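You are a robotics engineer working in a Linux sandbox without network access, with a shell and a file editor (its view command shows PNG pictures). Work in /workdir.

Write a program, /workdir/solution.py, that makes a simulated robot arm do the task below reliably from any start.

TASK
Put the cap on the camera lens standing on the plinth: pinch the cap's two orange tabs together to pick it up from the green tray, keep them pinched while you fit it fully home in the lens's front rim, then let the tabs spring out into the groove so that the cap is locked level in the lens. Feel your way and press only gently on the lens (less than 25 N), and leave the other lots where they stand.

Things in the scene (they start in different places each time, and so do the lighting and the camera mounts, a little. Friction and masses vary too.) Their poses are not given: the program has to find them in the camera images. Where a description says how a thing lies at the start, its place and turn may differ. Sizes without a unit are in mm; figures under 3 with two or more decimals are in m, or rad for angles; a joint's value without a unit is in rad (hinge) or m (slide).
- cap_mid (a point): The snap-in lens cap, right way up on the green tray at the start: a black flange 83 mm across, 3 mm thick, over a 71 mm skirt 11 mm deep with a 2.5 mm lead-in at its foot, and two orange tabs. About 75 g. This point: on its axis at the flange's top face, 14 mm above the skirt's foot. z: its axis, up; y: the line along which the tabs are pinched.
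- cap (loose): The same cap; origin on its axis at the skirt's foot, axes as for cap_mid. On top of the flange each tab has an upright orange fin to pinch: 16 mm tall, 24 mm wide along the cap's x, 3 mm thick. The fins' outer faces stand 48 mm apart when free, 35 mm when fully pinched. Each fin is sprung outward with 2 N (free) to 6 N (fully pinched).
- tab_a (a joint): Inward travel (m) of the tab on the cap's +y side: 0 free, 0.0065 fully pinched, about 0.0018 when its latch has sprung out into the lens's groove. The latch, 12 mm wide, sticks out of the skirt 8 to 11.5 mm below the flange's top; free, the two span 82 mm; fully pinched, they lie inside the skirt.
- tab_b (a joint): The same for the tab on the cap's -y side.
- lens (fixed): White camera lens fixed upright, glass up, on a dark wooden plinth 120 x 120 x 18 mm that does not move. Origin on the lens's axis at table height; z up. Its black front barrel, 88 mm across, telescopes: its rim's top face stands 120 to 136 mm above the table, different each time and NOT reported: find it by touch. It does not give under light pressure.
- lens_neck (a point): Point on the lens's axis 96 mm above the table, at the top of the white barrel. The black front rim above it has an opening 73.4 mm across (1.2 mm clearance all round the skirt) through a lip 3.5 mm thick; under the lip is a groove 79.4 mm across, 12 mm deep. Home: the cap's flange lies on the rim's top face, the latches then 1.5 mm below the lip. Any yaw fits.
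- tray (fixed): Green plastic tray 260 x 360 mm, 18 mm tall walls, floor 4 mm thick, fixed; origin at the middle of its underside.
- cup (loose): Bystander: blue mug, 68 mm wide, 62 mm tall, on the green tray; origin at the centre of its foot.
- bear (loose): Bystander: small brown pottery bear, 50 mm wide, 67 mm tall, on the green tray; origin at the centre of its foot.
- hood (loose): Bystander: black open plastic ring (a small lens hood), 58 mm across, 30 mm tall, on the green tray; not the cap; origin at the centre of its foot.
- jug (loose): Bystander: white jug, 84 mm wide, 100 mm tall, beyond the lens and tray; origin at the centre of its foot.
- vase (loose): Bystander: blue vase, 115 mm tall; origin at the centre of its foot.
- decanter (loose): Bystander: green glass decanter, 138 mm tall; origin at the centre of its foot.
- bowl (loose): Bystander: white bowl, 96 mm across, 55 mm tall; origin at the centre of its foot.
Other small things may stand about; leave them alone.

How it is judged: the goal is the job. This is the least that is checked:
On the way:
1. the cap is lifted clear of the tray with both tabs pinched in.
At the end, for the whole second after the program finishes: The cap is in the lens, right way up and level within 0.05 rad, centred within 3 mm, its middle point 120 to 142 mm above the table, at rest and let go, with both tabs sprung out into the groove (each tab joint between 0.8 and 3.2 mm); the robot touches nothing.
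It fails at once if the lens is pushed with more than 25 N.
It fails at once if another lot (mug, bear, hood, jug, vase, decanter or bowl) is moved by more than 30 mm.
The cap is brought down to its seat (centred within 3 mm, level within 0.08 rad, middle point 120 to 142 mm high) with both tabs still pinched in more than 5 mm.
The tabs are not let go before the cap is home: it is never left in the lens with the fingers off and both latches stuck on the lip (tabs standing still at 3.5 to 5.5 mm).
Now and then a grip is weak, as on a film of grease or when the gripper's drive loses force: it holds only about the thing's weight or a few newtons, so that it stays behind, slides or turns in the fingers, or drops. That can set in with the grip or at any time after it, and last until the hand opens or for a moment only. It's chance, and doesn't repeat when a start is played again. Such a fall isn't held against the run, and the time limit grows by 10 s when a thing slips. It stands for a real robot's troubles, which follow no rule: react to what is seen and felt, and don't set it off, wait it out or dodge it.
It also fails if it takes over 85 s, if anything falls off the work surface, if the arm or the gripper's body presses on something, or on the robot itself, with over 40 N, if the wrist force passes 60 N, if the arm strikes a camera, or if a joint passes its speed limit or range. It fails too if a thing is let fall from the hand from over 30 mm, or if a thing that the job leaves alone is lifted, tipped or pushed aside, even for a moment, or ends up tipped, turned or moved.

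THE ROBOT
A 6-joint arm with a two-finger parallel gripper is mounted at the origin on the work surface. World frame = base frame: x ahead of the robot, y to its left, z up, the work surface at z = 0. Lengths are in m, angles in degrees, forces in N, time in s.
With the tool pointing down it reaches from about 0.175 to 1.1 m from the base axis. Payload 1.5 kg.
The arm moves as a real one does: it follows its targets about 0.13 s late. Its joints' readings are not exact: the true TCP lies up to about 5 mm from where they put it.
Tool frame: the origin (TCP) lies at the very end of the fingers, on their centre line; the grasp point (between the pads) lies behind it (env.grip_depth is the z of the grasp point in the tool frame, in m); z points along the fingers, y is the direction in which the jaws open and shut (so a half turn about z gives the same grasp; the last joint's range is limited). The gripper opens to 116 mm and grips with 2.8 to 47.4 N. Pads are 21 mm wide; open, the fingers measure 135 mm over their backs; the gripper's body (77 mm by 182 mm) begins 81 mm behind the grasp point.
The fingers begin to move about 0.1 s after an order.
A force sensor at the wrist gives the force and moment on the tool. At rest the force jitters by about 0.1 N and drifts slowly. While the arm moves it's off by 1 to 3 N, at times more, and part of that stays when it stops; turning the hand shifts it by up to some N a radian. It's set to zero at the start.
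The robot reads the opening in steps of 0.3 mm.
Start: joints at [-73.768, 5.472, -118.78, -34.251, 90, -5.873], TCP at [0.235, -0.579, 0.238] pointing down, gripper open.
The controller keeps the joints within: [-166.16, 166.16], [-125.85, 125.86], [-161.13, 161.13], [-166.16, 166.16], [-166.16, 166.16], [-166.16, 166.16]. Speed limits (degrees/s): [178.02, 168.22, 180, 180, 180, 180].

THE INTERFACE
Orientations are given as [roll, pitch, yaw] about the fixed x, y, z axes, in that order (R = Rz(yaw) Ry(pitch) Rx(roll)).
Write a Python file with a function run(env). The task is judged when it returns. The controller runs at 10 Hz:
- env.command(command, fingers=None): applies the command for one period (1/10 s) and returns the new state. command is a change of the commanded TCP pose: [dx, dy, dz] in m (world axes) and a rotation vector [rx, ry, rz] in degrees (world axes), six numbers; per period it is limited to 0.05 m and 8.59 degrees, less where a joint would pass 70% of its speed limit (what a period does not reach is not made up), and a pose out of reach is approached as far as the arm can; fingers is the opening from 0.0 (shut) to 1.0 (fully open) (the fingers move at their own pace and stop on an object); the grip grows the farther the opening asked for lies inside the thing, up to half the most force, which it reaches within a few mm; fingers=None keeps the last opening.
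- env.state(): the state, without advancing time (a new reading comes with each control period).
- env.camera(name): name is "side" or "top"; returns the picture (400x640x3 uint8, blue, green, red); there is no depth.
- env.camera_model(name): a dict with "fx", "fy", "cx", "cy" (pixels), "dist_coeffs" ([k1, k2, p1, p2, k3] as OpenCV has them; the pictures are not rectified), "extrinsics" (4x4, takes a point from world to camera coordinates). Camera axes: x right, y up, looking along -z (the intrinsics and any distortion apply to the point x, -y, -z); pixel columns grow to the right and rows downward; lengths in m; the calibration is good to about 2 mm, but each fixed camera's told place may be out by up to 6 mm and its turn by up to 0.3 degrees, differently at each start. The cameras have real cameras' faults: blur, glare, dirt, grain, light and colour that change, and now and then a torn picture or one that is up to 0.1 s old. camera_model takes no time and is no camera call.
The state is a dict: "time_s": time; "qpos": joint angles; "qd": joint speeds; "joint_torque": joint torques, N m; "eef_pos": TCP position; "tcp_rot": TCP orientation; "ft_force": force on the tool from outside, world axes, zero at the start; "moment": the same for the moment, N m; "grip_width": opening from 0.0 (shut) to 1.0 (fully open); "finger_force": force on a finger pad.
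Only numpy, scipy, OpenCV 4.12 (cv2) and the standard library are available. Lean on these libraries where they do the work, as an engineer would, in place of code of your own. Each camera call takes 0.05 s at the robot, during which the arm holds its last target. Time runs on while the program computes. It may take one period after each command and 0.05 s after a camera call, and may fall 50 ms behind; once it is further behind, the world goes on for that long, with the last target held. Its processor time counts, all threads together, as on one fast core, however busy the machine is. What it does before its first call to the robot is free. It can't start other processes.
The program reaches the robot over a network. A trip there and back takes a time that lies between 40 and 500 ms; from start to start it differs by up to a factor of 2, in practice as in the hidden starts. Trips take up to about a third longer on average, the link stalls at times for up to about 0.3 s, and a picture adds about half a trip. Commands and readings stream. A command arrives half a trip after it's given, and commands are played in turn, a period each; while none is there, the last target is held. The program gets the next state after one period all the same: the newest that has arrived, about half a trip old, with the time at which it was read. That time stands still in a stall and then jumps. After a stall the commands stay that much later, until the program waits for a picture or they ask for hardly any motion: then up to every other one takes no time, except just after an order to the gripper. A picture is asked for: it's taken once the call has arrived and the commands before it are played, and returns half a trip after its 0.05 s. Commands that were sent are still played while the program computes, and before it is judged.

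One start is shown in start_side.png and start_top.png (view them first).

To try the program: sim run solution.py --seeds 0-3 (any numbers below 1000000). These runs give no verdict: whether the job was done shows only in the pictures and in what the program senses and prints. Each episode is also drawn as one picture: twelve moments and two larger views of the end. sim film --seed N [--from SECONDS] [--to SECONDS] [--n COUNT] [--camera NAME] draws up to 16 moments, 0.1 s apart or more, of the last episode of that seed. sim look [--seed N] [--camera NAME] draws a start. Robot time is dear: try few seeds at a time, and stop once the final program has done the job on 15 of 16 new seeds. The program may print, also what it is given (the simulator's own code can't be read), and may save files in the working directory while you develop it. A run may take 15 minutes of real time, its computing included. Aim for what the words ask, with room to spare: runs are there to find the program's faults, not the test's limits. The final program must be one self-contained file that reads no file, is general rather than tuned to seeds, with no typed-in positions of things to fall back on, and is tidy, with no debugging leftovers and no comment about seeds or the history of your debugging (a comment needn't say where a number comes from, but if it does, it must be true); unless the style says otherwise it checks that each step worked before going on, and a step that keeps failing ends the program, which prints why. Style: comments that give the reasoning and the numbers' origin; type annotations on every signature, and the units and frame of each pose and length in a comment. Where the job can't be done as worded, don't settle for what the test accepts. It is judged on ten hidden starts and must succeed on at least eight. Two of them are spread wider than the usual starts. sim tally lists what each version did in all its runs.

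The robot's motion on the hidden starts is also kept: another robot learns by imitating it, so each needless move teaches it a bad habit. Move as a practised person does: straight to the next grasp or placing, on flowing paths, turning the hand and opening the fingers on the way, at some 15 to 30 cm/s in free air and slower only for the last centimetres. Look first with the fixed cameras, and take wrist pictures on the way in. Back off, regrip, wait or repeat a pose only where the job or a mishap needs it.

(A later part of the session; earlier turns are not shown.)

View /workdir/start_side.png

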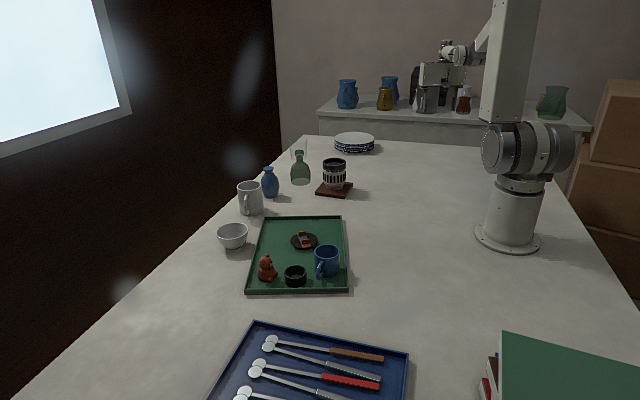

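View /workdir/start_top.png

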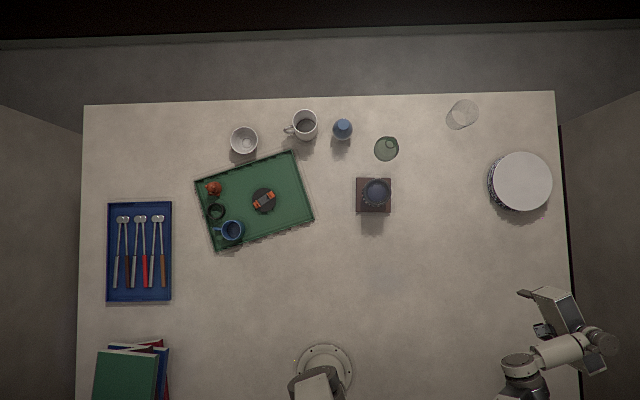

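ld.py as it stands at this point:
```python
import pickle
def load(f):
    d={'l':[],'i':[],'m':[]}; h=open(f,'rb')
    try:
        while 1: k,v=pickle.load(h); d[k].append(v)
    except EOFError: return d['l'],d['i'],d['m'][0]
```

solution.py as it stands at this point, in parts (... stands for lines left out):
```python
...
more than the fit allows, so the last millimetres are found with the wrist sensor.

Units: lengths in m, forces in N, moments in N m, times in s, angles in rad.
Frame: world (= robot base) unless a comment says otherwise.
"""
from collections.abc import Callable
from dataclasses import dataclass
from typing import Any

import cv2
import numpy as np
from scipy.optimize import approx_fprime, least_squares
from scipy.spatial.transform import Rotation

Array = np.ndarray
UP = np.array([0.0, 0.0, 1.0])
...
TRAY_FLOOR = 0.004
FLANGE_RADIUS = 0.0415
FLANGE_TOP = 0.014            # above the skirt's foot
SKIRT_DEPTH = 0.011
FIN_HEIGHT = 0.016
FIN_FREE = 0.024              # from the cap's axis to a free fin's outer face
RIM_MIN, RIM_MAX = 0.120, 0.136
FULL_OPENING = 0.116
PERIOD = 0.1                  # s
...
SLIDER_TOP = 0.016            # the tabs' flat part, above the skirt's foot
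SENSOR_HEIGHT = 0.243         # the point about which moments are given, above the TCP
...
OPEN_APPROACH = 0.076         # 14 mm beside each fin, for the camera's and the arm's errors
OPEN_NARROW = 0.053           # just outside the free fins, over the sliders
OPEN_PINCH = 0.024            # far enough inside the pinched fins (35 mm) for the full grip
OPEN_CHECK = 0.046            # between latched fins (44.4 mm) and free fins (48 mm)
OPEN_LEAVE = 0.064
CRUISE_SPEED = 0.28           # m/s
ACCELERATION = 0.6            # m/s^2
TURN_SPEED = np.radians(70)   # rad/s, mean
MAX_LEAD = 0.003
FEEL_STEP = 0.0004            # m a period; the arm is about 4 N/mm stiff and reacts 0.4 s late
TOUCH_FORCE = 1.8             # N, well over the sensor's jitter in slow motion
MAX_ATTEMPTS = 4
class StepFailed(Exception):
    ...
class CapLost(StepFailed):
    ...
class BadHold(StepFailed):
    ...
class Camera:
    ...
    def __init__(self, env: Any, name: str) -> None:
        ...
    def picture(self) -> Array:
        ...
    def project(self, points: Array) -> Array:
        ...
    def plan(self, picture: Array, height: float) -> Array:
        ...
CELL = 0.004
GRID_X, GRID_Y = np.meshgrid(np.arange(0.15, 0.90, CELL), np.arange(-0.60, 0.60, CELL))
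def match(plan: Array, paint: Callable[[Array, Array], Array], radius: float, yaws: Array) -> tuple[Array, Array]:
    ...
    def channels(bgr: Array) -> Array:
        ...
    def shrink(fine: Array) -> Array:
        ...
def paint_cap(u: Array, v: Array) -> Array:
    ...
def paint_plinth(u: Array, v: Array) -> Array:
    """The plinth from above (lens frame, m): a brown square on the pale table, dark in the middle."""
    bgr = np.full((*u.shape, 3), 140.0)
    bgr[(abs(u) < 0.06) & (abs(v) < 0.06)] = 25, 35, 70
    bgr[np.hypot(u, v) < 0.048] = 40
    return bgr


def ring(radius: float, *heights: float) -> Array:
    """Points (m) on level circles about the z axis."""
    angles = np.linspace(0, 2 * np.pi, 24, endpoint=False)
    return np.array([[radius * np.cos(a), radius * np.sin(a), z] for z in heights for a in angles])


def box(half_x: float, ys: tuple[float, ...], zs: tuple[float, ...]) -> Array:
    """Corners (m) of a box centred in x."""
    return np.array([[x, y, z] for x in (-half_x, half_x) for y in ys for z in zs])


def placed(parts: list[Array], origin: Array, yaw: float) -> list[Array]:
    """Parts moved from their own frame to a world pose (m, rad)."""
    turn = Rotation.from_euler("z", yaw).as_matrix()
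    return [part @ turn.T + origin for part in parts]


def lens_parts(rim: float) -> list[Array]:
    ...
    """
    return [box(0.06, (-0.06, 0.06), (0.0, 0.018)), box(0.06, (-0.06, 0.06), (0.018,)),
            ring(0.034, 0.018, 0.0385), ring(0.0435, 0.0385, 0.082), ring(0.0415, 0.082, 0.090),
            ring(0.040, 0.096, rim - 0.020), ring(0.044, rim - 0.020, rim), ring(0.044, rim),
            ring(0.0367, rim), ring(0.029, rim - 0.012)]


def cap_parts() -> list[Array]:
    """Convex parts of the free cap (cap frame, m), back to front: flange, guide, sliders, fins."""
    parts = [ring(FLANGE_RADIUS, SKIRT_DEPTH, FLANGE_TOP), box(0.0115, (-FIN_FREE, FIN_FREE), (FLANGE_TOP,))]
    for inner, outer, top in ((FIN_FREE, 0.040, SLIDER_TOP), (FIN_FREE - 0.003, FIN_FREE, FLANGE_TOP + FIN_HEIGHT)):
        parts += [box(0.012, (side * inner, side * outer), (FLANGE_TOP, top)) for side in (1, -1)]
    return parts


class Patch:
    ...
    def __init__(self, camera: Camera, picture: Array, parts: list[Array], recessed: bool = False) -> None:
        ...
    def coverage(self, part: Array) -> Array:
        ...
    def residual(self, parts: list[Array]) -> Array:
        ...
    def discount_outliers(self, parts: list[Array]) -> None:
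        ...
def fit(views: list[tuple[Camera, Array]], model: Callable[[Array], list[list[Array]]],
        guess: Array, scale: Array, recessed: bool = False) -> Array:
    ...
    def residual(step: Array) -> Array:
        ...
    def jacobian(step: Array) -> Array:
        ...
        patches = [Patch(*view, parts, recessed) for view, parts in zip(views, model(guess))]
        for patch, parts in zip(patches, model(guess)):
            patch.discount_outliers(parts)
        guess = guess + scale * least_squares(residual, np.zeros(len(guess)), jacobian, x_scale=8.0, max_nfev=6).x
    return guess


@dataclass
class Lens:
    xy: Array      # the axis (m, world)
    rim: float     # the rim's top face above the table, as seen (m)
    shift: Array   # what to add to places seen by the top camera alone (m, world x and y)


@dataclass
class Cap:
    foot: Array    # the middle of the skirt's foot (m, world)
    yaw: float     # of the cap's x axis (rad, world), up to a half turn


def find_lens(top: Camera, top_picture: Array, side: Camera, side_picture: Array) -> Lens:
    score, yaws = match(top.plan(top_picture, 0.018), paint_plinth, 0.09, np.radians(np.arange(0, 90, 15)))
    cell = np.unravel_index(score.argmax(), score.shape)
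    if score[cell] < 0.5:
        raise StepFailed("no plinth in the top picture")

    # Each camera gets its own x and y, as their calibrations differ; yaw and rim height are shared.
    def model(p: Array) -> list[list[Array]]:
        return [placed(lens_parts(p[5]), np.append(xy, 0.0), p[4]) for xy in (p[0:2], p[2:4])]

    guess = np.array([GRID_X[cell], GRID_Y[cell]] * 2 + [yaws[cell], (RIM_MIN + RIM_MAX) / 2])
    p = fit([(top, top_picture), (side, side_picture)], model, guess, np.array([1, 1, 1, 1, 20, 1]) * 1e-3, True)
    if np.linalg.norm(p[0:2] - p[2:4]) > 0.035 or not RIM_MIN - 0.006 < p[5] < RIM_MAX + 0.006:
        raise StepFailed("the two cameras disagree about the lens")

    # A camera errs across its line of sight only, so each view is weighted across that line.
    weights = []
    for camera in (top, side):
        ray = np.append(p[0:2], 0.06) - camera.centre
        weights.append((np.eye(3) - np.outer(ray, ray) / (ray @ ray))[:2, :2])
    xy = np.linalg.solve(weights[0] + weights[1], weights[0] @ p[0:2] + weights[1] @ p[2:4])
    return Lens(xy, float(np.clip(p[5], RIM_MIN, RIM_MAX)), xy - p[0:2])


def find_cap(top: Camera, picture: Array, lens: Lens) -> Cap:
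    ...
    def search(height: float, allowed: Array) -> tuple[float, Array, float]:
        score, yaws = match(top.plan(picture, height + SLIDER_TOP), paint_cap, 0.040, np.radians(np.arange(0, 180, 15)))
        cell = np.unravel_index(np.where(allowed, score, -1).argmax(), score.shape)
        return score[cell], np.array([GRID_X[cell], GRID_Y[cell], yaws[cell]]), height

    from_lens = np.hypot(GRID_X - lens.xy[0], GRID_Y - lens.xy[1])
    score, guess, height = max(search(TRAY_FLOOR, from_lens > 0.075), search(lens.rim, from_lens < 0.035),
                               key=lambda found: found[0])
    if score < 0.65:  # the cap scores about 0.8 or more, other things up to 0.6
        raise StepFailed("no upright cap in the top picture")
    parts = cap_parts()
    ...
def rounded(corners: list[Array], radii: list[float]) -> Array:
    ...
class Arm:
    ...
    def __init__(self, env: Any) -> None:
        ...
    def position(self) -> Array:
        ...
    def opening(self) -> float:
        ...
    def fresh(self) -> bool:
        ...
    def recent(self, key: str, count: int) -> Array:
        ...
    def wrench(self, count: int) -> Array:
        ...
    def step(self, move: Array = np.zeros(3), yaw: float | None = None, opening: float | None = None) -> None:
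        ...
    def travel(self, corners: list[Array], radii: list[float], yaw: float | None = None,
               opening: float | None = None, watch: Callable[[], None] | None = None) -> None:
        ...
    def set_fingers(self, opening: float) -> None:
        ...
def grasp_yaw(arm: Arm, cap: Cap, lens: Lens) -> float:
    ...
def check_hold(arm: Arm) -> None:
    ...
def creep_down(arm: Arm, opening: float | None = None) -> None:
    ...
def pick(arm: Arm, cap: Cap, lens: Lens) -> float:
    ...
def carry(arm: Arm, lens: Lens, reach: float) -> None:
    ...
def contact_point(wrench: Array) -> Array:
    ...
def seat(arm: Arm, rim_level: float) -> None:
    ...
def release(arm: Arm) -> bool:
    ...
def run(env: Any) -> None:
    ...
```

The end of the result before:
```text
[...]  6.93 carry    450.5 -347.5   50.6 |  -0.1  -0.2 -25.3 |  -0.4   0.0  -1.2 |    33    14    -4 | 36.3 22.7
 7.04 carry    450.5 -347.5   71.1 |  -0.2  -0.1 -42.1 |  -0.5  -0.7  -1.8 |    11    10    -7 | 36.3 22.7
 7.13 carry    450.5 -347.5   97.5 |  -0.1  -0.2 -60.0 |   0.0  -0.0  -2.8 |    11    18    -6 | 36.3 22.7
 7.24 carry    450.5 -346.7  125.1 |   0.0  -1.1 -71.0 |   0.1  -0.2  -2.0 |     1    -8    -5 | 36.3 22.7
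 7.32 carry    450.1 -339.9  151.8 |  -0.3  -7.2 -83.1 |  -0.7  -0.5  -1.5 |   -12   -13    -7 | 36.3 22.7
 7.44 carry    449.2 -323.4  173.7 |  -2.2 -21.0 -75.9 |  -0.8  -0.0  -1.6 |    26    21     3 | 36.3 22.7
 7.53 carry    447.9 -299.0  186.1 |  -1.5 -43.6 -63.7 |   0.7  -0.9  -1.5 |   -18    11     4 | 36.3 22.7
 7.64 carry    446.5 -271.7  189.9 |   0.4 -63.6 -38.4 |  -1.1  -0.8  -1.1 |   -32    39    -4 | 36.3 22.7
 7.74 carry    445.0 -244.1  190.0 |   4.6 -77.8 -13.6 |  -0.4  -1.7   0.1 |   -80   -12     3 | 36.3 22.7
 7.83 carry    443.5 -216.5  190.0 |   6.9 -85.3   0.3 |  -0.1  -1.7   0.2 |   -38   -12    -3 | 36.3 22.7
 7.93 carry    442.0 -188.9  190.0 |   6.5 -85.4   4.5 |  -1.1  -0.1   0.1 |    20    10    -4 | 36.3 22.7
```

```bash
cd /workdir; cat > t2.py <<'E'
import pickle,numpy as np,cv2,solution as S
from ld import load
np.set_printoptions(suppress=True,linewidth=200)
class E:
    def __init__(s,d): s.d=d
    def camera_model(s,n): return s.d[n]
def get(i):
    if i<2: l,ims,m=pickle.load(open(f'data/old{i}.pkl','rb'))
    else: l,ims,m=load(f'data/run{i}.pkl')
    return l,ims,S.Camera(E(m),'top'),S.Camera(E(m),'side')
def over(cam,im,parts,c,n=44,k=12):
    uv=np.round(cam.project(c[None])[0]).astype(int); o=uv-n//2
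    a=cv2.resize(im[o[1]:o[1]+n,o[0]:o[0]+n],None,fx=k,fy=k,interpolation=cv2.INTER_CUBIC); a=(255*(a/255)**.6).astype(np.uint8)
    for p in parts: cv2.polylines(a,[cv2.convexHull(((cam.project(p)-o+.5)*k).astype(np.int32))],True,(0,255,0))
    return a
if __name__=='__main__':
  H={0:126.2,1:134,2:130.3,3:130,4:132.5,5:133.2}; o=[];o2=[]
  for i in range(6):
    l,ims,T,D=get(i); L=S.find_lens(T,ims[0][2],D,ims[1][2])
    m=lambda p:[S.placed(S.lens_parts(p[3]),np.r_[p[:2],0],p[2])]
    sc,y=S.match(T.plan(ims[0][2],.018),S.paint_plinth,.09,np.radians(np.arange(0,90,15)))
    p=S.fit([(D,ims[1][2])],m,np.r_[L.xy,y.flat[sc.argmax()],.128],np.array([1,1,20,1])*1e-3,True); print(i,p,H[i])
    P=m(p)[0]; o.append(over(D,ims[1][2],[P[k] for k in(0,1,6,8)],np.r_[p[:2],.06],84,7))
    o2.append(over(D,ims[2][2],[],np.r_[p[:2],.16],64,9))
  cv2.imwrite('pics/all.png',np.vstack([np.hstack(o[:3]),np.hstack(o[3:])]));cv2.imwrite('pics/all2.png',np.vstack([np.hstack(o2[:3]),np.hstack(o2[3:])]))
E
python3 t2.py
```

View /workdir/pics/all.png

View /workdir/pics/all2.png

```text
0 [ 0.56826044 -0.26790905  1.09611178  0.13644006] 126.2
1 [0.52373409 0.27491068 0.49729203 0.13037953] 134
2 [ 0.59815734 -0.18318723  1.22388416  0.12741475] 130.3
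3 [0.41669307 0.2906301  0.06294304 0.12888223] 130
4 [ 0.57832903 -0.28548664  1.16414581  0.13112098] 132.5
5 [0.56829036 0.10074541 1.3640445  0.12934974] 133.2
```

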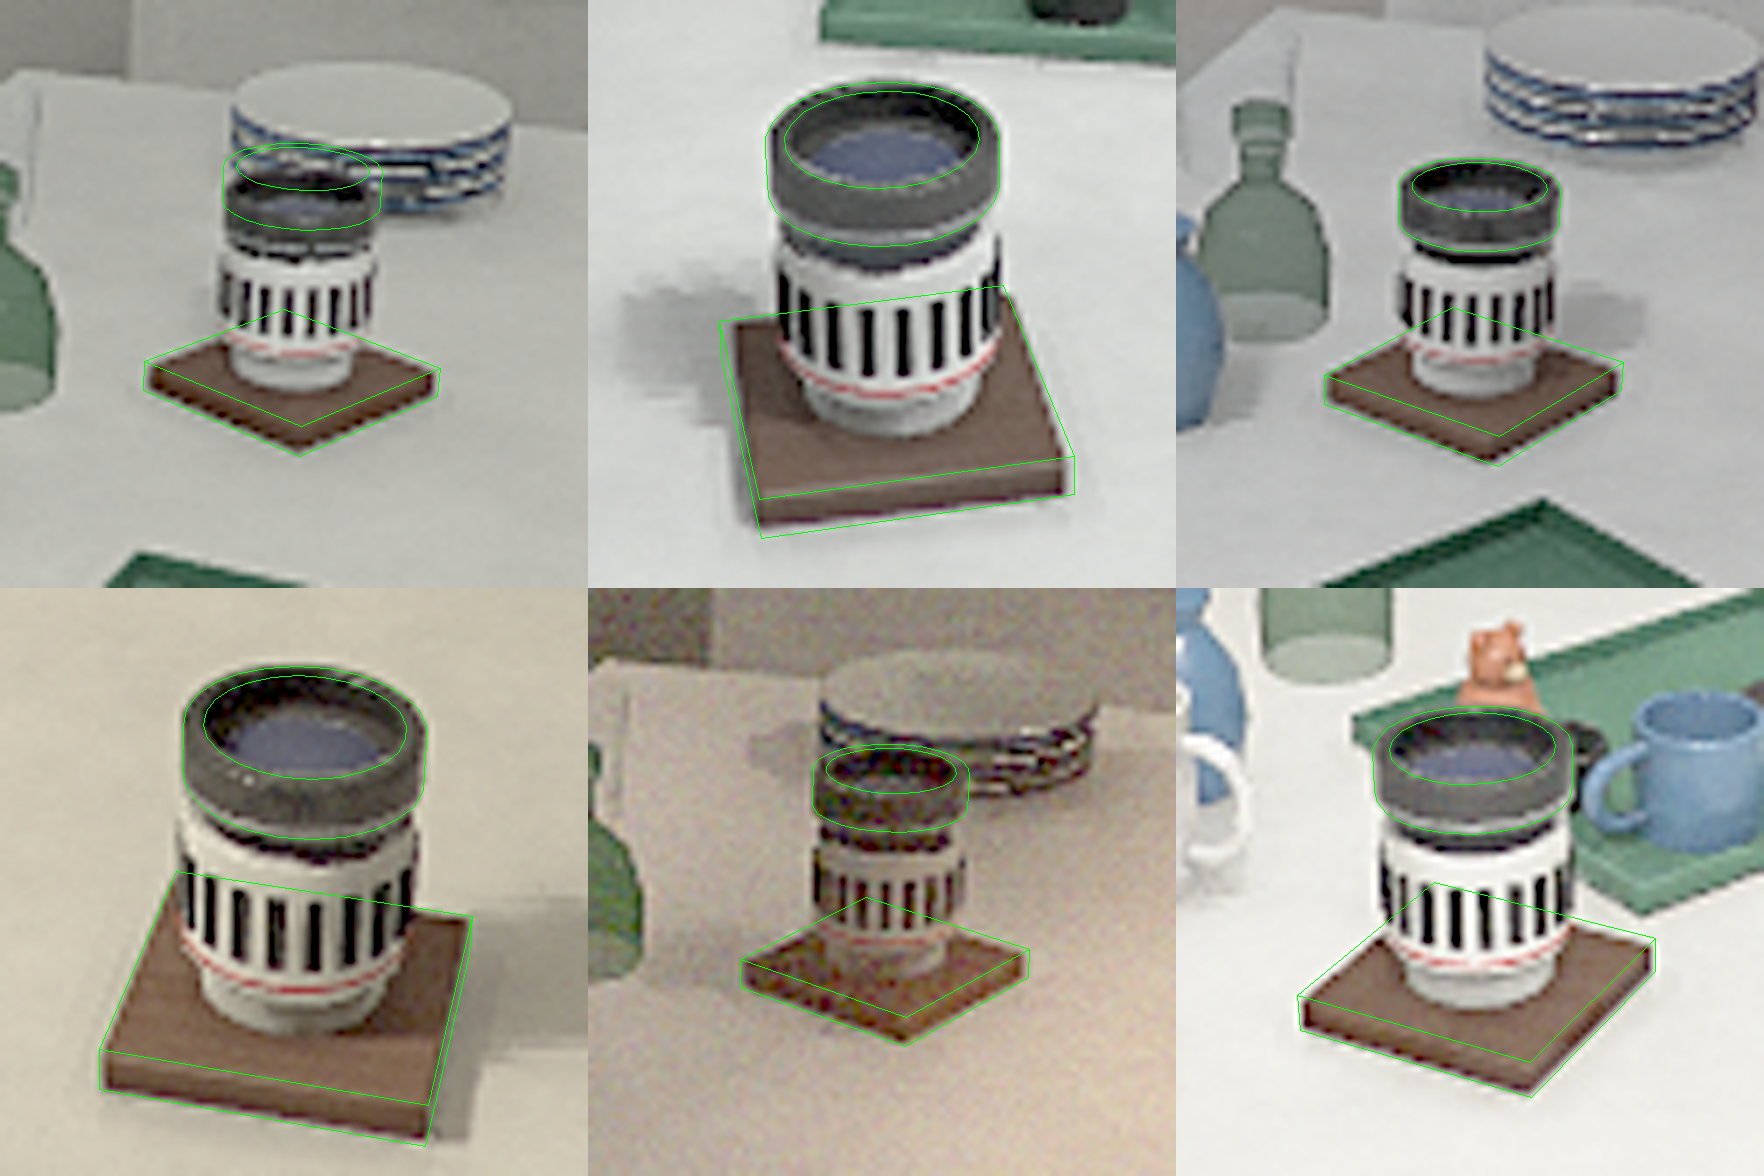

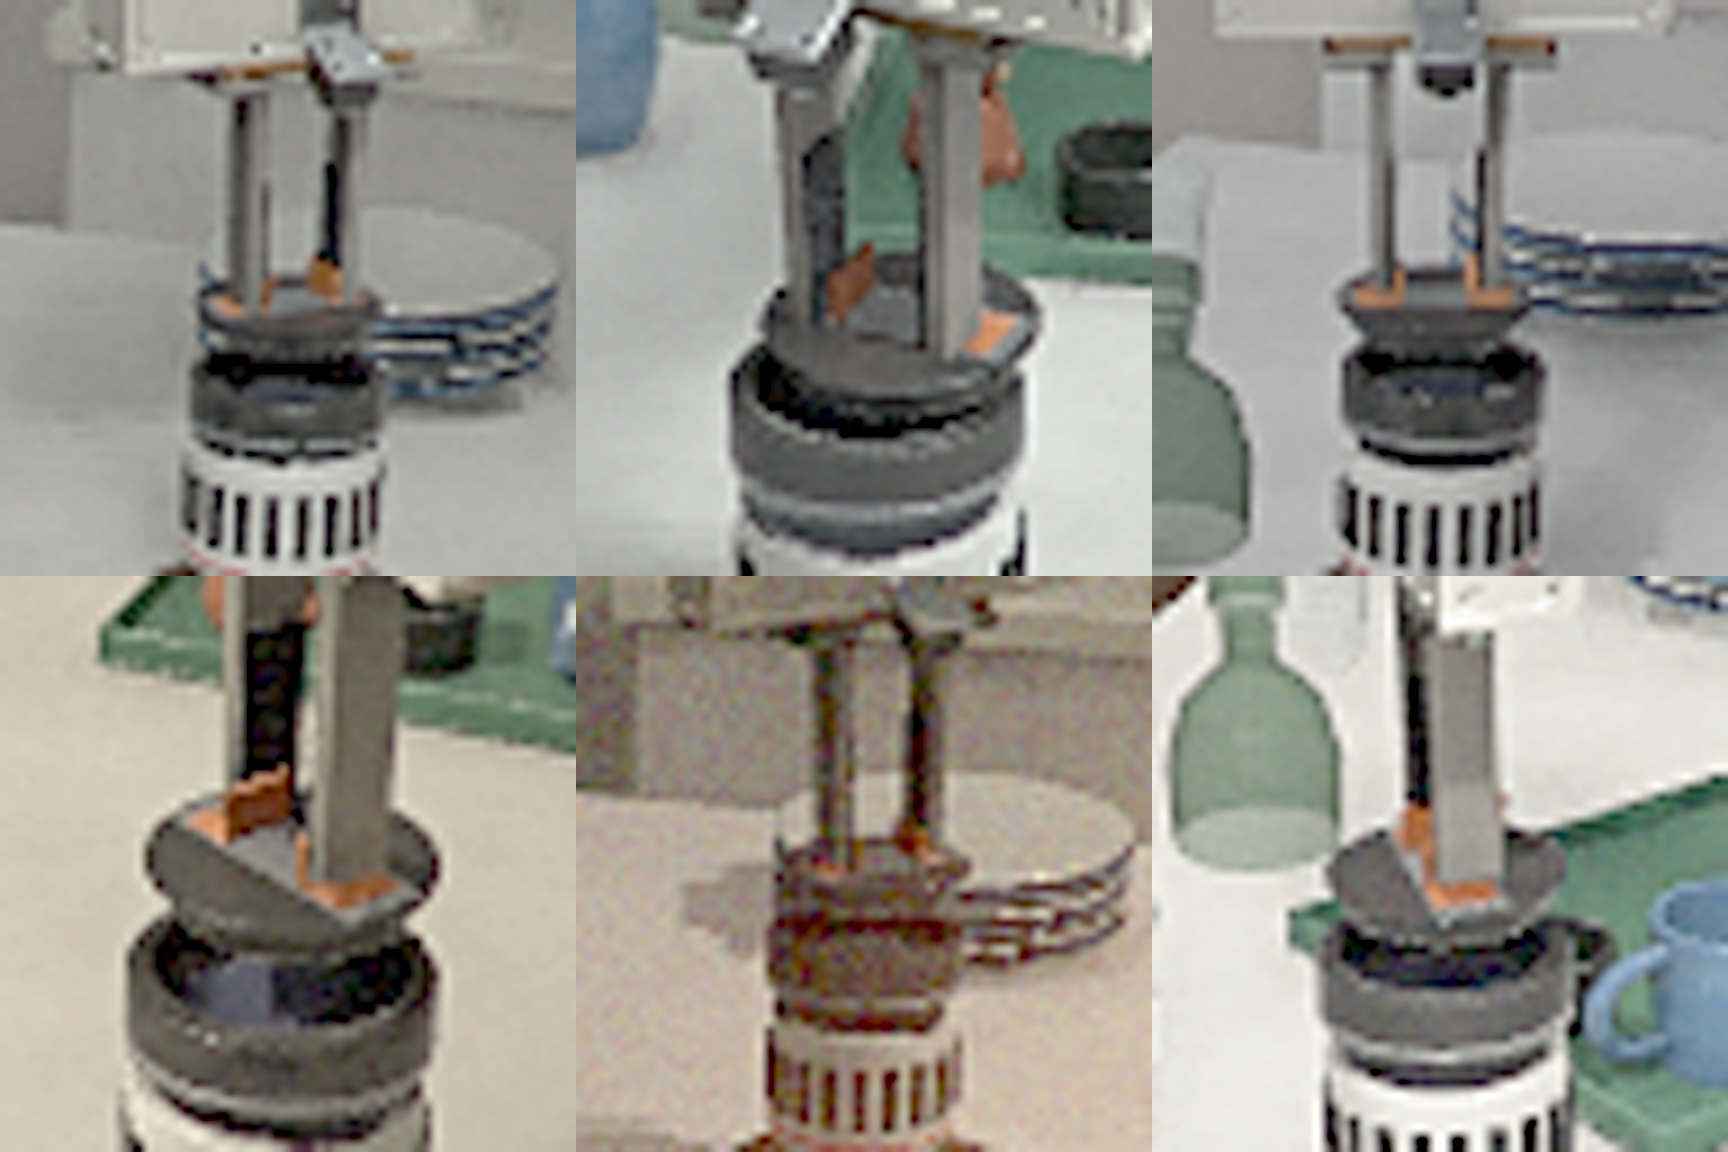

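```bash
cd /workdir; cat > t3.py <<'E'
from t2 import *
from solution import ring,box
def lp(rim,g):
    return [box(g[9], (-g[9], g[9]), (0.0, 0.018)), box(g[9], (-g[9], g[9]), (0.018,)),
            ring(g[0], 0.018, g[1]),ring(g[2],g[1],g[10]), ring(g[2], g[10], g[3]), ring(g[4], g[3], 0.096),
            ring(g[5], 0.096, rim - g[6]), ring(g[11],rim-g[12],rim-g[6]), ring(0.044, rim - g[6], rim), ring(0.044, rim),
            ring(0.0367, rim), ring(g[7], rim - g[8])]
G0=np.array([34,36,42,80,41,39,20,29,13,59,47,41,25])*1e-3
if __name__=='__main__':
  gs=[];o=[]
  for i in (1,3,7,9,12,13,14,16,18,19,22):
    d=pickle.load(open(f'data/s{i}.pkl','rb')); e=E(d); T=S.Camera(e,'top'); D=S.Camera(e,'side')
    L=S.find_lens(T,d['top_im'],D,d['side_im'])
    sc,y=S.match(T.plan(d['top_im'],.018),S.paint_plinth,.09,np.radians(np.arange(0,90,15)))
    m=lambda p:[S.placed(lp(p[3],p[4:] if len(p)>4 else G0),np.r_[p[:2],0],p[2])]
    p=S.fit([(D,d['side_im'])],m,np.r_[L.xy,y.flat[sc.argmax()],L.rim],np.array([1,1,20,1])*1e-3,True)
    p=S.fit([(D,d['side_im'])],m,np.r_[p,G0],np.array([1,1,20,1]+[1]*13)*1e-3,True); print(i,round(L.rim*1e3,1),(p[3:]*1e3).round(1)); gs.append(p[4:])
  print((np.median(gs,0)*1e3).round(1))
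E
OMP_NUM_THREADS=1 python3 t3.py
```

```text
1 130.3 [130.3  33.3  39.6  42.7  79.7  40.9  39.2  15.1  29.7  10.9  58.9  51.9  42.8  21.4]
3 129.0 [129.4  33.2  39.6  43.2  81.5  41.6  37.9  16.2  27.6   9.7  58.9  52.9  42.8  22.8]
7 132.9 [136.   32.3  40.9  43.1  82.2  41.6  37.3  18.2  29.9  14.6  58.1  54.7  42.5  24.5]
9 128.3 [128.4  32.7  42.2  43.   80.7  40.9  39.   18.1  30.8  15.6  58.1  52.4  43.7  21.5]
12 128.7 [128.6  42.6  42.2  43.7  83.6  41.3  38.5  18.9  29.2  13.6  58.3  56.   42.4  26.8]
13 126.4 [125.7  32.2  42.1  43.8  82.3  41.6  40.   15.6  32.1  12.8  58.2  54.3  43.6  21. ]
14 127.0 [125.1  44.4  39.5  43.   81.6  40.7  38.7  18.8  46.5  26.4  58.2  54.1  42.2  26.6]
16 127.7 [124.5  43.   40.9  43.3  84.1  42.4  36.7  19.5  34.   17.   58.1  55.5  42.7  24.3]
18 135.0 [140.1  32.4  40.9  42.5  83.7  42.7  41.3  19.7  38.4  18.4  57.6  53.7  42.3  37.4]
19 133.5 [134.6  41.4  43.2  43.3  85.2  41.5  41.1  15.8  32.7  19.1  58.7  57.3  40.9  32.7]
22 121.5 [118.2  43.3  39.8  43.4  82.9  42.9  41.2  15.3  30.6  12.6  58.4  53.3  36.7  26.9]
[33.3 40.9 43.2 82.3 41.6 39.  18.1 30.8 14.6 58.2 54.1 42.5 24.5]
```

```bash
cd /workdir; cat > t4.py <<'E'
from t3 import *
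import t3
H={0:126.2,1:134,2:130.3,3:130,4:132.5,5:133.2}
G=np.array([33.3,40.9,43.2,82.3,41.6,39,18,30,13,58.3,53.5,42.5,24])*1e-3
cols=[]
for i in range(24):
    d=pickle.load(open(f'data/s{i}.pkl','rb')); e=E(d); T=S.Camera(e,'top'); D=S.Camera(e,'side')
    L=S.find_lens(T,d['top_im'],D,d['side_im'])
    sc,y=S.match(T.plan(d['top_im'],.018),S.paint_plinth,.09,np.radians(np.arange(0,90,15)))
    m=lambda p:[S.placed(lp(p[3],G),np.r_[p[:2],0],p[2])]
    r=[]
    for h in(.122,.128,.134):
        p=S.fit([(D,d['side_im'])],m,np.r_[L.xy,y.flat[sc.argmax()],h],np.array([1,1,20,1])*1e-3,True); r.append(p)
    print(i,round(L.rim*1e3,1),[round(p[3]*1e3,1) for p in r],H.get(i))
    p=r[1]; a0=np.arctan2(*(D.centre[:2]-p[:2])[::-1]); A,Z=np.meshgrid(a0+np.linspace(-.9,.9,70),np.arange(.16,.0,-.0002))
    uv=D.project(np.stack([p[0]+.043*np.cos(A),p[1]+.043*np.sin(A),Z],-1).reshape(-1,3)).reshape(*A.shape,2).astype(np.float32)
    im=cv2.remap(d['side_im'],uv,None,cv2.INTER_CUBIC); im=(255*(im/im.max())**.6).astype(np.uint8)
    for z,c in((p[3],(0,255,0)),(H.get(i,0)/1e3,(0,0,255)),(.096,(255,0,0))): cv2.line(im,(0,int((.16-z)/.0002)),(20,int((.16-z)/.0002)),c,2)
    cols.append(im)
cv2.imwrite('pics/all.png',np.hstack(cols))
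E
OMP_NUM_THREADS=1 python3 t4.py
```

View /workdir/pics/all.png

```text
0 136.0 [np.float64(124.5), np.float64(136.0), np.float64(137.6)] 126.2
1 130.3 [np.float64(130.5), np.float64(130.8), np.float64(131.2)] 134
2 127.5 [np.float64(127.0), np.float64(129.5), np.float64(133.8)] 130.3
3 129.0 [np.float64(129.7), np.float64(129.7), np.float64(130.9)] 130
4 132.5 [np.float64(131.9), np.float64(132.1), np.float64(140.3)] 132.5
5 129.5 [np.float64(130.0), np.float64(133.0), np.float64(133.0)] 133.2
6 132.7 [np.float64(133.6), np.float64(134.4), np.float64(134.6)] None
7 132.9 [np.float64(133.3), np.float64(133.6), np.float64(135.5)] None
8 130.9 [np.float64(130.5), np.float64(130.7), np.float64(131.0)] None
9 128.3 [np.float64(121.6), np.float64(122.9), np.float64(138.8)] None
10 129.9 [np.float64(129.9), np.float64(131.8), np.float64(132.5)] None
11 121.6 [np.float64(121.5), np.float64(122.1), np.float64(131.5)] None
12 128.7 [np.float64(124.5), np.float64(128.1), np.float64(129.3)] None
13 126.4 [np.float64(125.7), np.float64(126.9), np.float64(128.5)] None
14 127.0 [np.float64(122.5), np.float64(125.2), np.float64(125.8)] None
15 128.7 [np.float64(124.8), np.float64(128.6), np.float64(130.8)] None
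16 127.7 [np.float64(121.4), np.float64(124.3), np.float64(129.1)] None
17 124.5 [np.float64(125.5), np.float64(126.0), np.float64(129.0)] None
18 135.0 [np.float64(121.3), np.float64(136.6), np.float64(139.1)] None
19 133.5 [np.float64(129.2), np.float64(131.0), np.float64(134.5)] None
20 125.4 [np.float64(124.7), np.float64(125.2), np.float64(140.8)] None
21 135.2 [np.float64(123.3), np.float64(137.2), np.float64(139.2)] None
22 121.5 [np.float64(120.1), np.float64(123.0), np.float64(138.4)] None
23 132.6 [np.float64(123.1), np.float64(130.3), np.float64(138.4)] None
```

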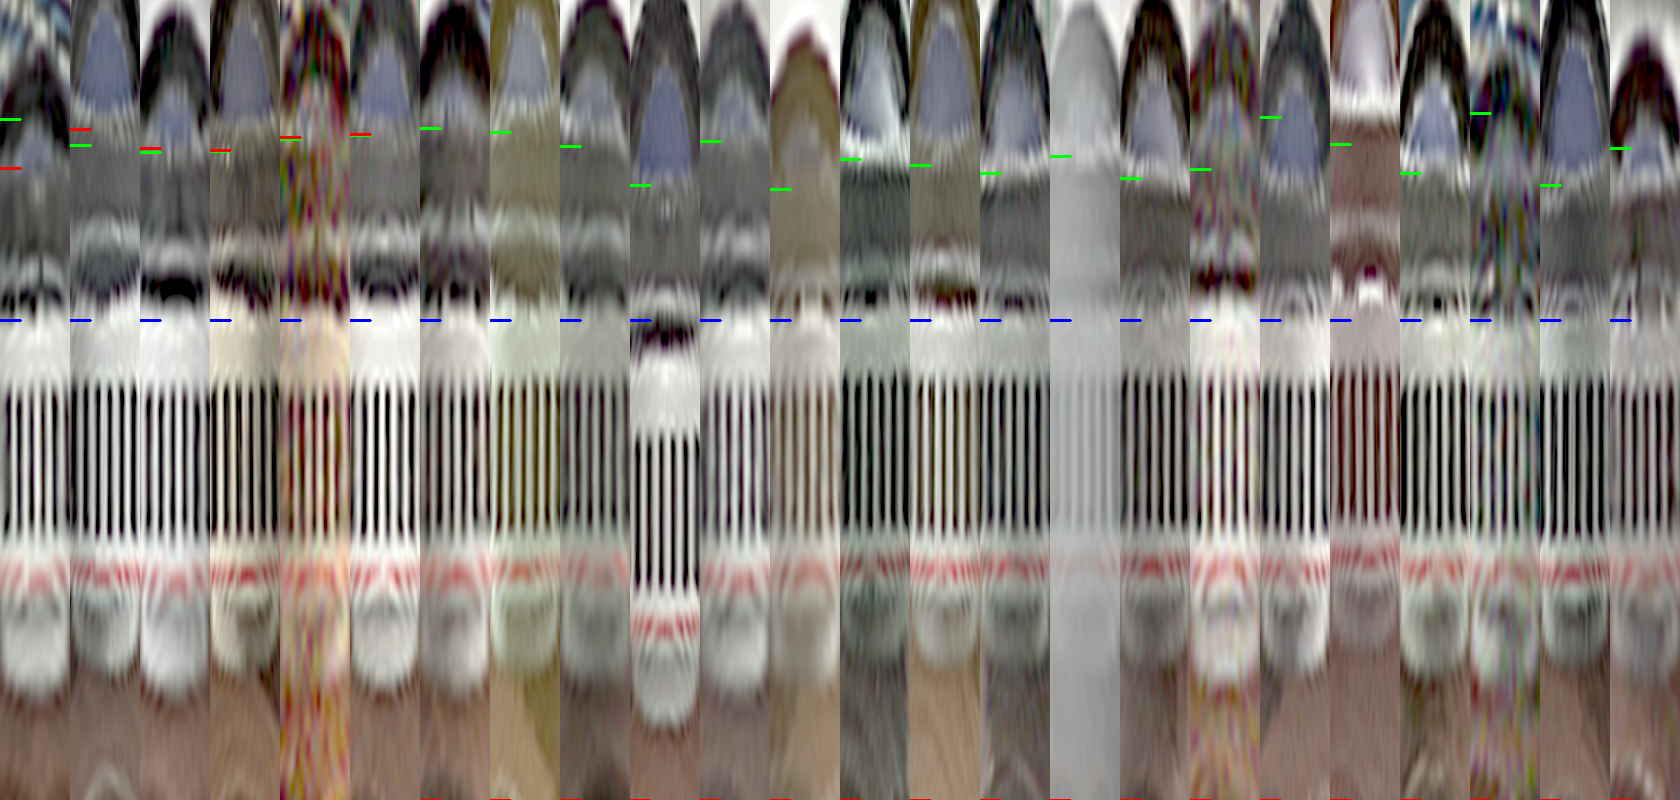

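```bash
cd /workdir; python3 - <<'E'
s=open('solution.py').read()
a=s.index('def placed'); b=s.index('@dataclass\nclass Lens')
s=s[:a]+'''def placed(parts: list[Part], origin: Array, turn: Rotation) -> list[Part]:
    """Parts moved from their own frame to a pose (m, world)."""
    matrix = turn.as_matrix()
    return [Part(part.points @ matrix.T + origin, part.shade, part.recessed) for part in parts]


def yawed(yaw: float) -> Rotation:
    return Rotation.from_rotvec(UP * yaw)


def lens_parts(rim: float) -> list[Part]:
    """The lens (lens frame, m), back to front, for a rim height (m).

    Sizes that the description does not give were measured in pictures of the lens.
    """
    half = 0.0585  # the dark plinth looks about 3 mm smaller than it is
    return [Part(box(half, (-half, half), (0.001, 0.018)), 0.12), Part(box(half, (-half, half), (0.018,)), 0.2),
            Part(ring(0.0333, 0.018, 0.041), 0.7),                  # mount
            Part(ring(0.043, 0.041, 0.053), 0.8),                   # white barrel
            Part(ring(0.043, 0.053, 0.083), 0.45),                  # its black ribs
            Part(ring(0.0416, 0.083, 0.096), 0.95),
            Part(ring(0.038, 0.096, rim - 0.018), 0.1),             # inner tube
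            Part(ring(0.0425, rim - 0.022, rim - 0.018), 0.45),     # silver band
            Part(ring(0.044, rim - 0.0175, rim), 0.17), Part(ring(0.044, rim), 0.2),
            Part(ring(0.0367, rim), 0.08), Part(ring(0.030, rim - 0.014), 0.28, recessed=True)]  # opening, glass


def cap_parts(fin: float) -> list[Part]:
    """The cap (cap frame, m), back to front for a view from +y; fin: from the axis to a fin's outer face (m)."""
    sliders = [Part(box(0.012, (side * fin, side * (fin + 0.016)), (FLANGE_TOP, SLIDER_TOP)), 0.5) for side in (-1, 1)]
    fins = [Part(box(0.012, (side * (fin - 0.003), side * fin), (FLANGE_TOP, FLANGE_TOP + FIN_HEIGHT)), 0.45)
            for side in (-1, 1)]
    return [Part(ring(0.0345, 0.001, SKIRT_DEPTH), 0.12), Part(ring(FLANGE_RADIUS, SKIRT_DEPTH, FLANGE_TOP), 0.17),
            Part(box(0.0115, (-fin, fin), (FLANGE_TOP,)), 0.4), *sliders, *fins]


class Patch:
    """The pixels round a thing, to be explained by flat-coloured parts over a background."""

    def __init__(self, view: View, parts: list[Part], blur: float) -> None:
        """parts: in the world frame. blur: pixels."""
        def sample(picture: Array) -> Array:
            return cv2.GaussianBlur(picture.astype(np.float32), (0, 0), blur)[rows, columns].astype(float)

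        outline = view.camera.project(np.vstack([part.points for part in parts]))
        mask = np.zeros(view.picture.shape[:2], np.uint8)
        cv2.fillConvexPoly(mask, cv2.convexHull(np.round(outline).astype(np.int32)), 1)
        rows, columns = np.nonzero(cv2.dilate(mask, np.ones((9, 9), np.uint8)))
        if len(rows) < 100:
            raise StepFailed(f"the thing lies outside the {view.camera.name} picture")
        self.camera = view.camera
        self.softness = np.hypot(1.3, 3.2 * blur)  # pixels; a ramp as wide as the blurred edge
        self.pixels = np.stack([columns, rows]).astype(np.float32)
        self.colours = sample(view.picture)
        self.ramps = ((self.pixels - self.pixels.mean(1, keepdims=True)) / 20.0).T
        self.backdrop = self.ramps if view.background is None else sample(view.background) / 50.0
        self.weights = np.ones((len(rows), 1))

    def coverage(self, part: Part) -> Array:
        """The share of each pixel that a part covers."""
        hull = cv2.convexHull(self.camera.project(part.points).astype(np.float32))[:, 0]
        normals = (np.roll(hull, -1, 0) - hull)[:, ::-1] * np.float32([1, -1])
        normals /= np.linalg.norm(normals, axis=1, keepdims=True) + 1e-9
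        distance = (normals @ self.pixels - (normals * hull).sum(1, keepdims=True)).max(0)
        return np.clip(0.5 - distance / self.softness, 0, 1)

    def residual(self, parts: list[Part]) -> Array:
        """Weighted colour errors. The light is solved for, and each part's colour near its usual shade."""
        covers = [self.coverage(part) for part in parts]
        behind, shares = np.ones(len(self.colours)), np.zeros((len(self.colours), len(parts)))
        for k in reversed(range(len(parts))):
            cover = np.minimum(covers[k], covers[k - 1]) if parts[k].recessed else covers[k]
            shares[:, k] = np.minimum(cover, behind) if TRY else cover * behind
            behind = behind - shares[:, k]
        basis = np.column_stack([shares, shares @ [part.shade for part in parts], 1 - behind, self.ramps,
                                 behind, self.backdrop * behind[:, None]])
        prior = np.where(np.arange(basis.shape[1]) < len(parts), LAM, 1e-3)  # in pixels' worth
        weighted = basis * self.weights ** 2
        colours = np.linalg.solve(weighted.T @ basis + np.diag(prior), weighted.T @ self.colours)
        return np.vstack([(basis @ colours - self.colours) * self.weights, colours * np.sqrt(prior)[:, None]])

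    def discount_outliers(self, parts: list[Part]) -> None:
        """Cauchy weights, against shadows, highlights and things in the background."""
        error = np.linalg.norm(self.residual(parts)[:len(self.weights)] / self.weights, axis=1, keepdims=True)
        self.weights = 1 / np.sqrt(1 + (error / (4 * np.median(error) + 1e-6)) ** 2)

TRY=False;LAM=30.
def fit(views: list[View], model: Callable[[Array], list[list[Part]]], guess: Array, scale: Array) -> Array:
    """Parameters for which model(parameters), one list of parts a view, best explains the pictures.

    scale: the change of each parameter that moves the outline by about 1 mm.
    """
    def residual(step: Array) -> Array:
        return np.concatenate([p.residual(parts).ravel() for p, parts in zip(patches, model(guess + step * scale))])

    def jacobian(step: Array) -> Array:
        return approx_fprime(step, residual, 0.5)

    # First blurred, to draw in from afar; then sharp, and wary of what the model leaves out.
    for blur, wary in ((1.5, False), (0.7, True)):
        patches = [Patch(view, parts, blur) for view, parts in zip(views, model(guess))]
        if wary:
            for patch, parts in zip(patches, model(guess)):
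                patch.discount_outliers(parts)
        guess = guess + scale * least_squares(residual, np.zeros(len(guess)), jacobian, x_scale=8.0, max_nfev=7).x
    return guess


'''+s[b:]
s=s.replace('''def ring(radius''','''class View(NamedTuple):
    camera: Camera
    picture: Array
    background: Array | None = None  # an earlier picture without the thing, if there is one


class Part(NamedTuple):
    """A convex piece of a model."""
    points: Array           # m
    shade: float            # its usual brightness, 0 to 1
    recessed: bool = False  # seen only through the part before it


def ring(radius''').replace("import Any","import Any, NamedTuple")
s=s.replace("np.append(xy, 0.0), p[4])","np.append(xy, 0.0), yawed(p[4]))").replace("fit([(top, top_picture), (side, side_picture)], model, guess, np.array([1, 1, 1, 1, 20, 1]) * 1e-3, True)","fit([View(top, top_picture), View(side, side_picture)], model, guess, np.array([1, 1, 1, 1, 20, 1]) * 1e-3)")
s=s.replace("cap_parts()\n    p = fit([(top, picture)], lambda p: [placed(parts, np.append(p[:2], height), p[2])],","cap_parts(FIN_FREE)\n    p = fit([View(top, picture)], lambda p: [placed(parts, np.append(p[:2], height), yawed(p[2]))],")
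open('solution.py','w').write(s)
E
cat > t4.py <<'E'
from t2 import *
import sys,time
S.TRY=int(sys.argv[1]); S.LAM=float(sys.argv[2])
H={0:126.2,1:134,2:130.3,3:130,4:132.5,5:133.2}
cols=[]
for i in range(24):
    d=pickle.load(open(f'data/s{i}.pkl','rb')); e=E(d); T=S.Camera(e,'top'); D=S.Camera(e,'side')
    sc,y=S.match(T.plan(d['top_im'],.018),S.paint_plinth,.09,np.radians(np.arange(0,90,15))); k=sc.argmax()
    m=lambda p:[S.placed(S.lens_parts(p[3]),np.r_[p[:2],0],S.yawed(p[2]))]
    r=[];t=time.time()
    for h,dy in((.122,.01),(.128,0),(.134,-.01)):
        p=S.fit([S.View(D,d['side_im'])],m,np.r_[S.GRID_X.flat[k]+dy/2,S.GRID_Y.flat[k]+dy,y.flat[k],h],np.array([1,1,20,1])*1e-3); r.append(p)
    print(i,(np.array(r)[:,3]*1e3).round(1),H.get(i,''),end=' ; ')
    p=r[1]; a0=np.arctan2(*(D.centre[:2]-p[:2])[::-1]); A,Z=np.meshgrid(a0+np.linspace(-.9,.9,70),np.arange(.16,.0,-.0002))
    uv=D.project(np.stack([p[0]+.043*np.cos(A),p[1]+.043*np.sin(A),Z],-1).reshape(-1,3)).reshape(*A.shape,2).astype(np.float32)
    im=cv2.remap(d['side_im'],uv,None,cv2.INTER_CUBIC); im=(255*(im/im.max())**.6).astype(np.uint8)
    for z,c in((p[3],(0,255,0)),(p[3]-.0195,(0,255,0)),(H.get(i,0)/1e3,(0,0,255)),(.083,(255,0,0))): cv2.line(im,(0,int((.16-z)/.0002)),(20,int((.16-z)/.0002)),c,2)
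    cols.append(im)
print(time.time()-t);print()
cv2.imwrite('pics/u%s_%s.png'%tuple(sys.argv[1:3]),np.hstack(cols))
E
export OMP_NUM_THREADS=1; for a in "0 30" "1 30" "1 200" "0 200"; do python3 t4.py $a > "o_$a.txt" & done; wait; tail o_*; rm o_*
```

```text
==> o_0 200.txt <==
0 [130.3 130.9 131.8] 126.2 ; 1 [130.4 130.3 130.2] 134 ; 2 [126.7 126.6 126.7] 130.3 ; 3 [129.5 129.5 129.5] 130 ; 4 [137.6 137.4 137.3] 132.5 ; 5 [133.3 133.2 133.3] 133.2 ; 6 [135.4 135.4 135.3]  ; 7 [135.2 136.3 136.6]  ; 8 [130.9 130.9 130.9]  ; 9 [125.5 125.4 126.8]  ; 10 [128.9 128.9 128.9]  ; 11 [120.5 120.5 120.5]  ; 12 [127.  127.2 127. ]  ; 13 [125.6 125.6 125.6]  ; 14 [123.4 122.6 124.5]  ; 15 [128.1 128.1 128.5]  ; 16 [121.6 121.5 121.5]  ; 17 [131.8 140.4 147.6]  ; 18 [119.3 119.3 120.2]  ; 19 [135.5 134.7 134.7]  ; 20 [128.2 135.6 161. ]  ; 21 [142.3 142.7 142.7]  ; 22 [118.9 118.9 119.6]  ; 23 [124.4 178.6 177.1]  ; 0.5496437549591064


==> o_0 30.txt <==
0 [132.1 135.2 135.5] 126.2 ; 1 [130.7 130.6 130.5] 134 ; 2 [126.9 126.9 127.6] 130.3 ; 3 [129.7 129.7 129.8] 130 ; 4 [137.8 137.6 137.4] 132.5 ; 5 [133.6 133.6 133.6] 133.2 ; 6 [135.4 135.5 135.4]  ; 7 [135.7 137.8 138. ]  ; 8 [131.3 131.1 131.2]  ; 9 [125.8 126.5 147.9]  ; 10 [129.2 129.2 129.3]  ; 11 [120.6 120.6 120.6]  ; 12 [128.7 128.5 148. ]  ; 13 [125.8 125.7 129.2]  ; 14 [125.1 124.2 152.3]  ; 15 [131.7 131.8 132.1]  ; 16 [122.  121.9 133.7]  ; 17 [132.  143.8 149.1]  ; 18 [119.6 121.4 139.7]  ; 19 [138.  136.  136.1]  ; 20 [127.8 136.5 148.8]  ; 21 [142.3 143.  143.2]  ; 22 [119.2 119.1 143.5]  ; 23 [127.  175.3 174. ]  ; 0.5472762584686279


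==> o_1 200.txt <==
0 [131.2 133.2 136.1] 126.2 ; 1 [130.1 129.9 129.7] 134 ; 2 [126.1 126.2 127. ] 130.3 ; 3 [129.  129.1 129.7] 130 ; 4 [137.6 137.5 136.7] 132.5 ; 5 [133.6 133.5 133.7] 133.2 ; 6 [135.2 135.1 135. ]  ; 7 [134.6 136.  138. ]  ; 8 [130.9 130.6 130.9]  ; 9 [125.1 125.8 133.6]  ; 10 [128.4 128.3 129. ]  ; 11 [120.3 120.2 120.1]  ; 12 [127.5 127.  129.2]  ; 13 [125.3 125.3 125.7]  ; 14 [122.5 122.3 124.6]  ; 15 [128.7 128.6 128.9]  ; 16 [121.4 121.5 121.7]  ; 17 [131.7 136.3 143. ]  ; 18 [118.9 120.2 122.6]  ; 19 [136.9 134.8 134.9]  ; 20 [128.5 135.8 155. ]  ; 21 [142.1 142.4 143.4]  ; 22 [118.4 118.4 124.6]  ; 23 [123.4 170.4 174.6]  ; 0.5404536724090576


==> o_1 30.txt <==
0 [132.2 136.7 136.8] 126.2 ; 1 [130.3 130.3 130.3] 134 ; 2 [126.4 126.6 131.3] 130.3 ; 3 [129.2 129.5 130.8] 130 ; 4 [137.9 137.7 137.8] 132.5 ; 5 [134.  134.  134.1] 133.2 ; 6 [135.3 135.4 135.3]  ; 7 [135.1 136.8 139.9]  ; 8 [131.  131.1 131.1]  ; 9 [125.6 128.8 147.6]  ; 10 [128.8 128.8 130.8]  ; 11 [120.7 120.6 121. ]  ; 12 [128.8 130.3 148.1]  ; 13 [125.5 125.6 137.8]  ; 14 [131.5 127.4 152.5]  ; 15 [131.9 131.9 132.3]  ; 16 [122.1 122.  135.1]  ; 17 [131.7 136.5 143.9]  ; 18 [119.9 132.7 139.9]  ; 19 [137.7 135.1 136.2]  ; 20 [130.1 137.1 145. ]  ; 21 [142.2 142.8 143.8]  ; 22 [118.9 119.  142.6]  ; 23 [126.4 161.4 174.5]  ; 0.5485031604766846
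```

View /workdir/pics/u0_200.png

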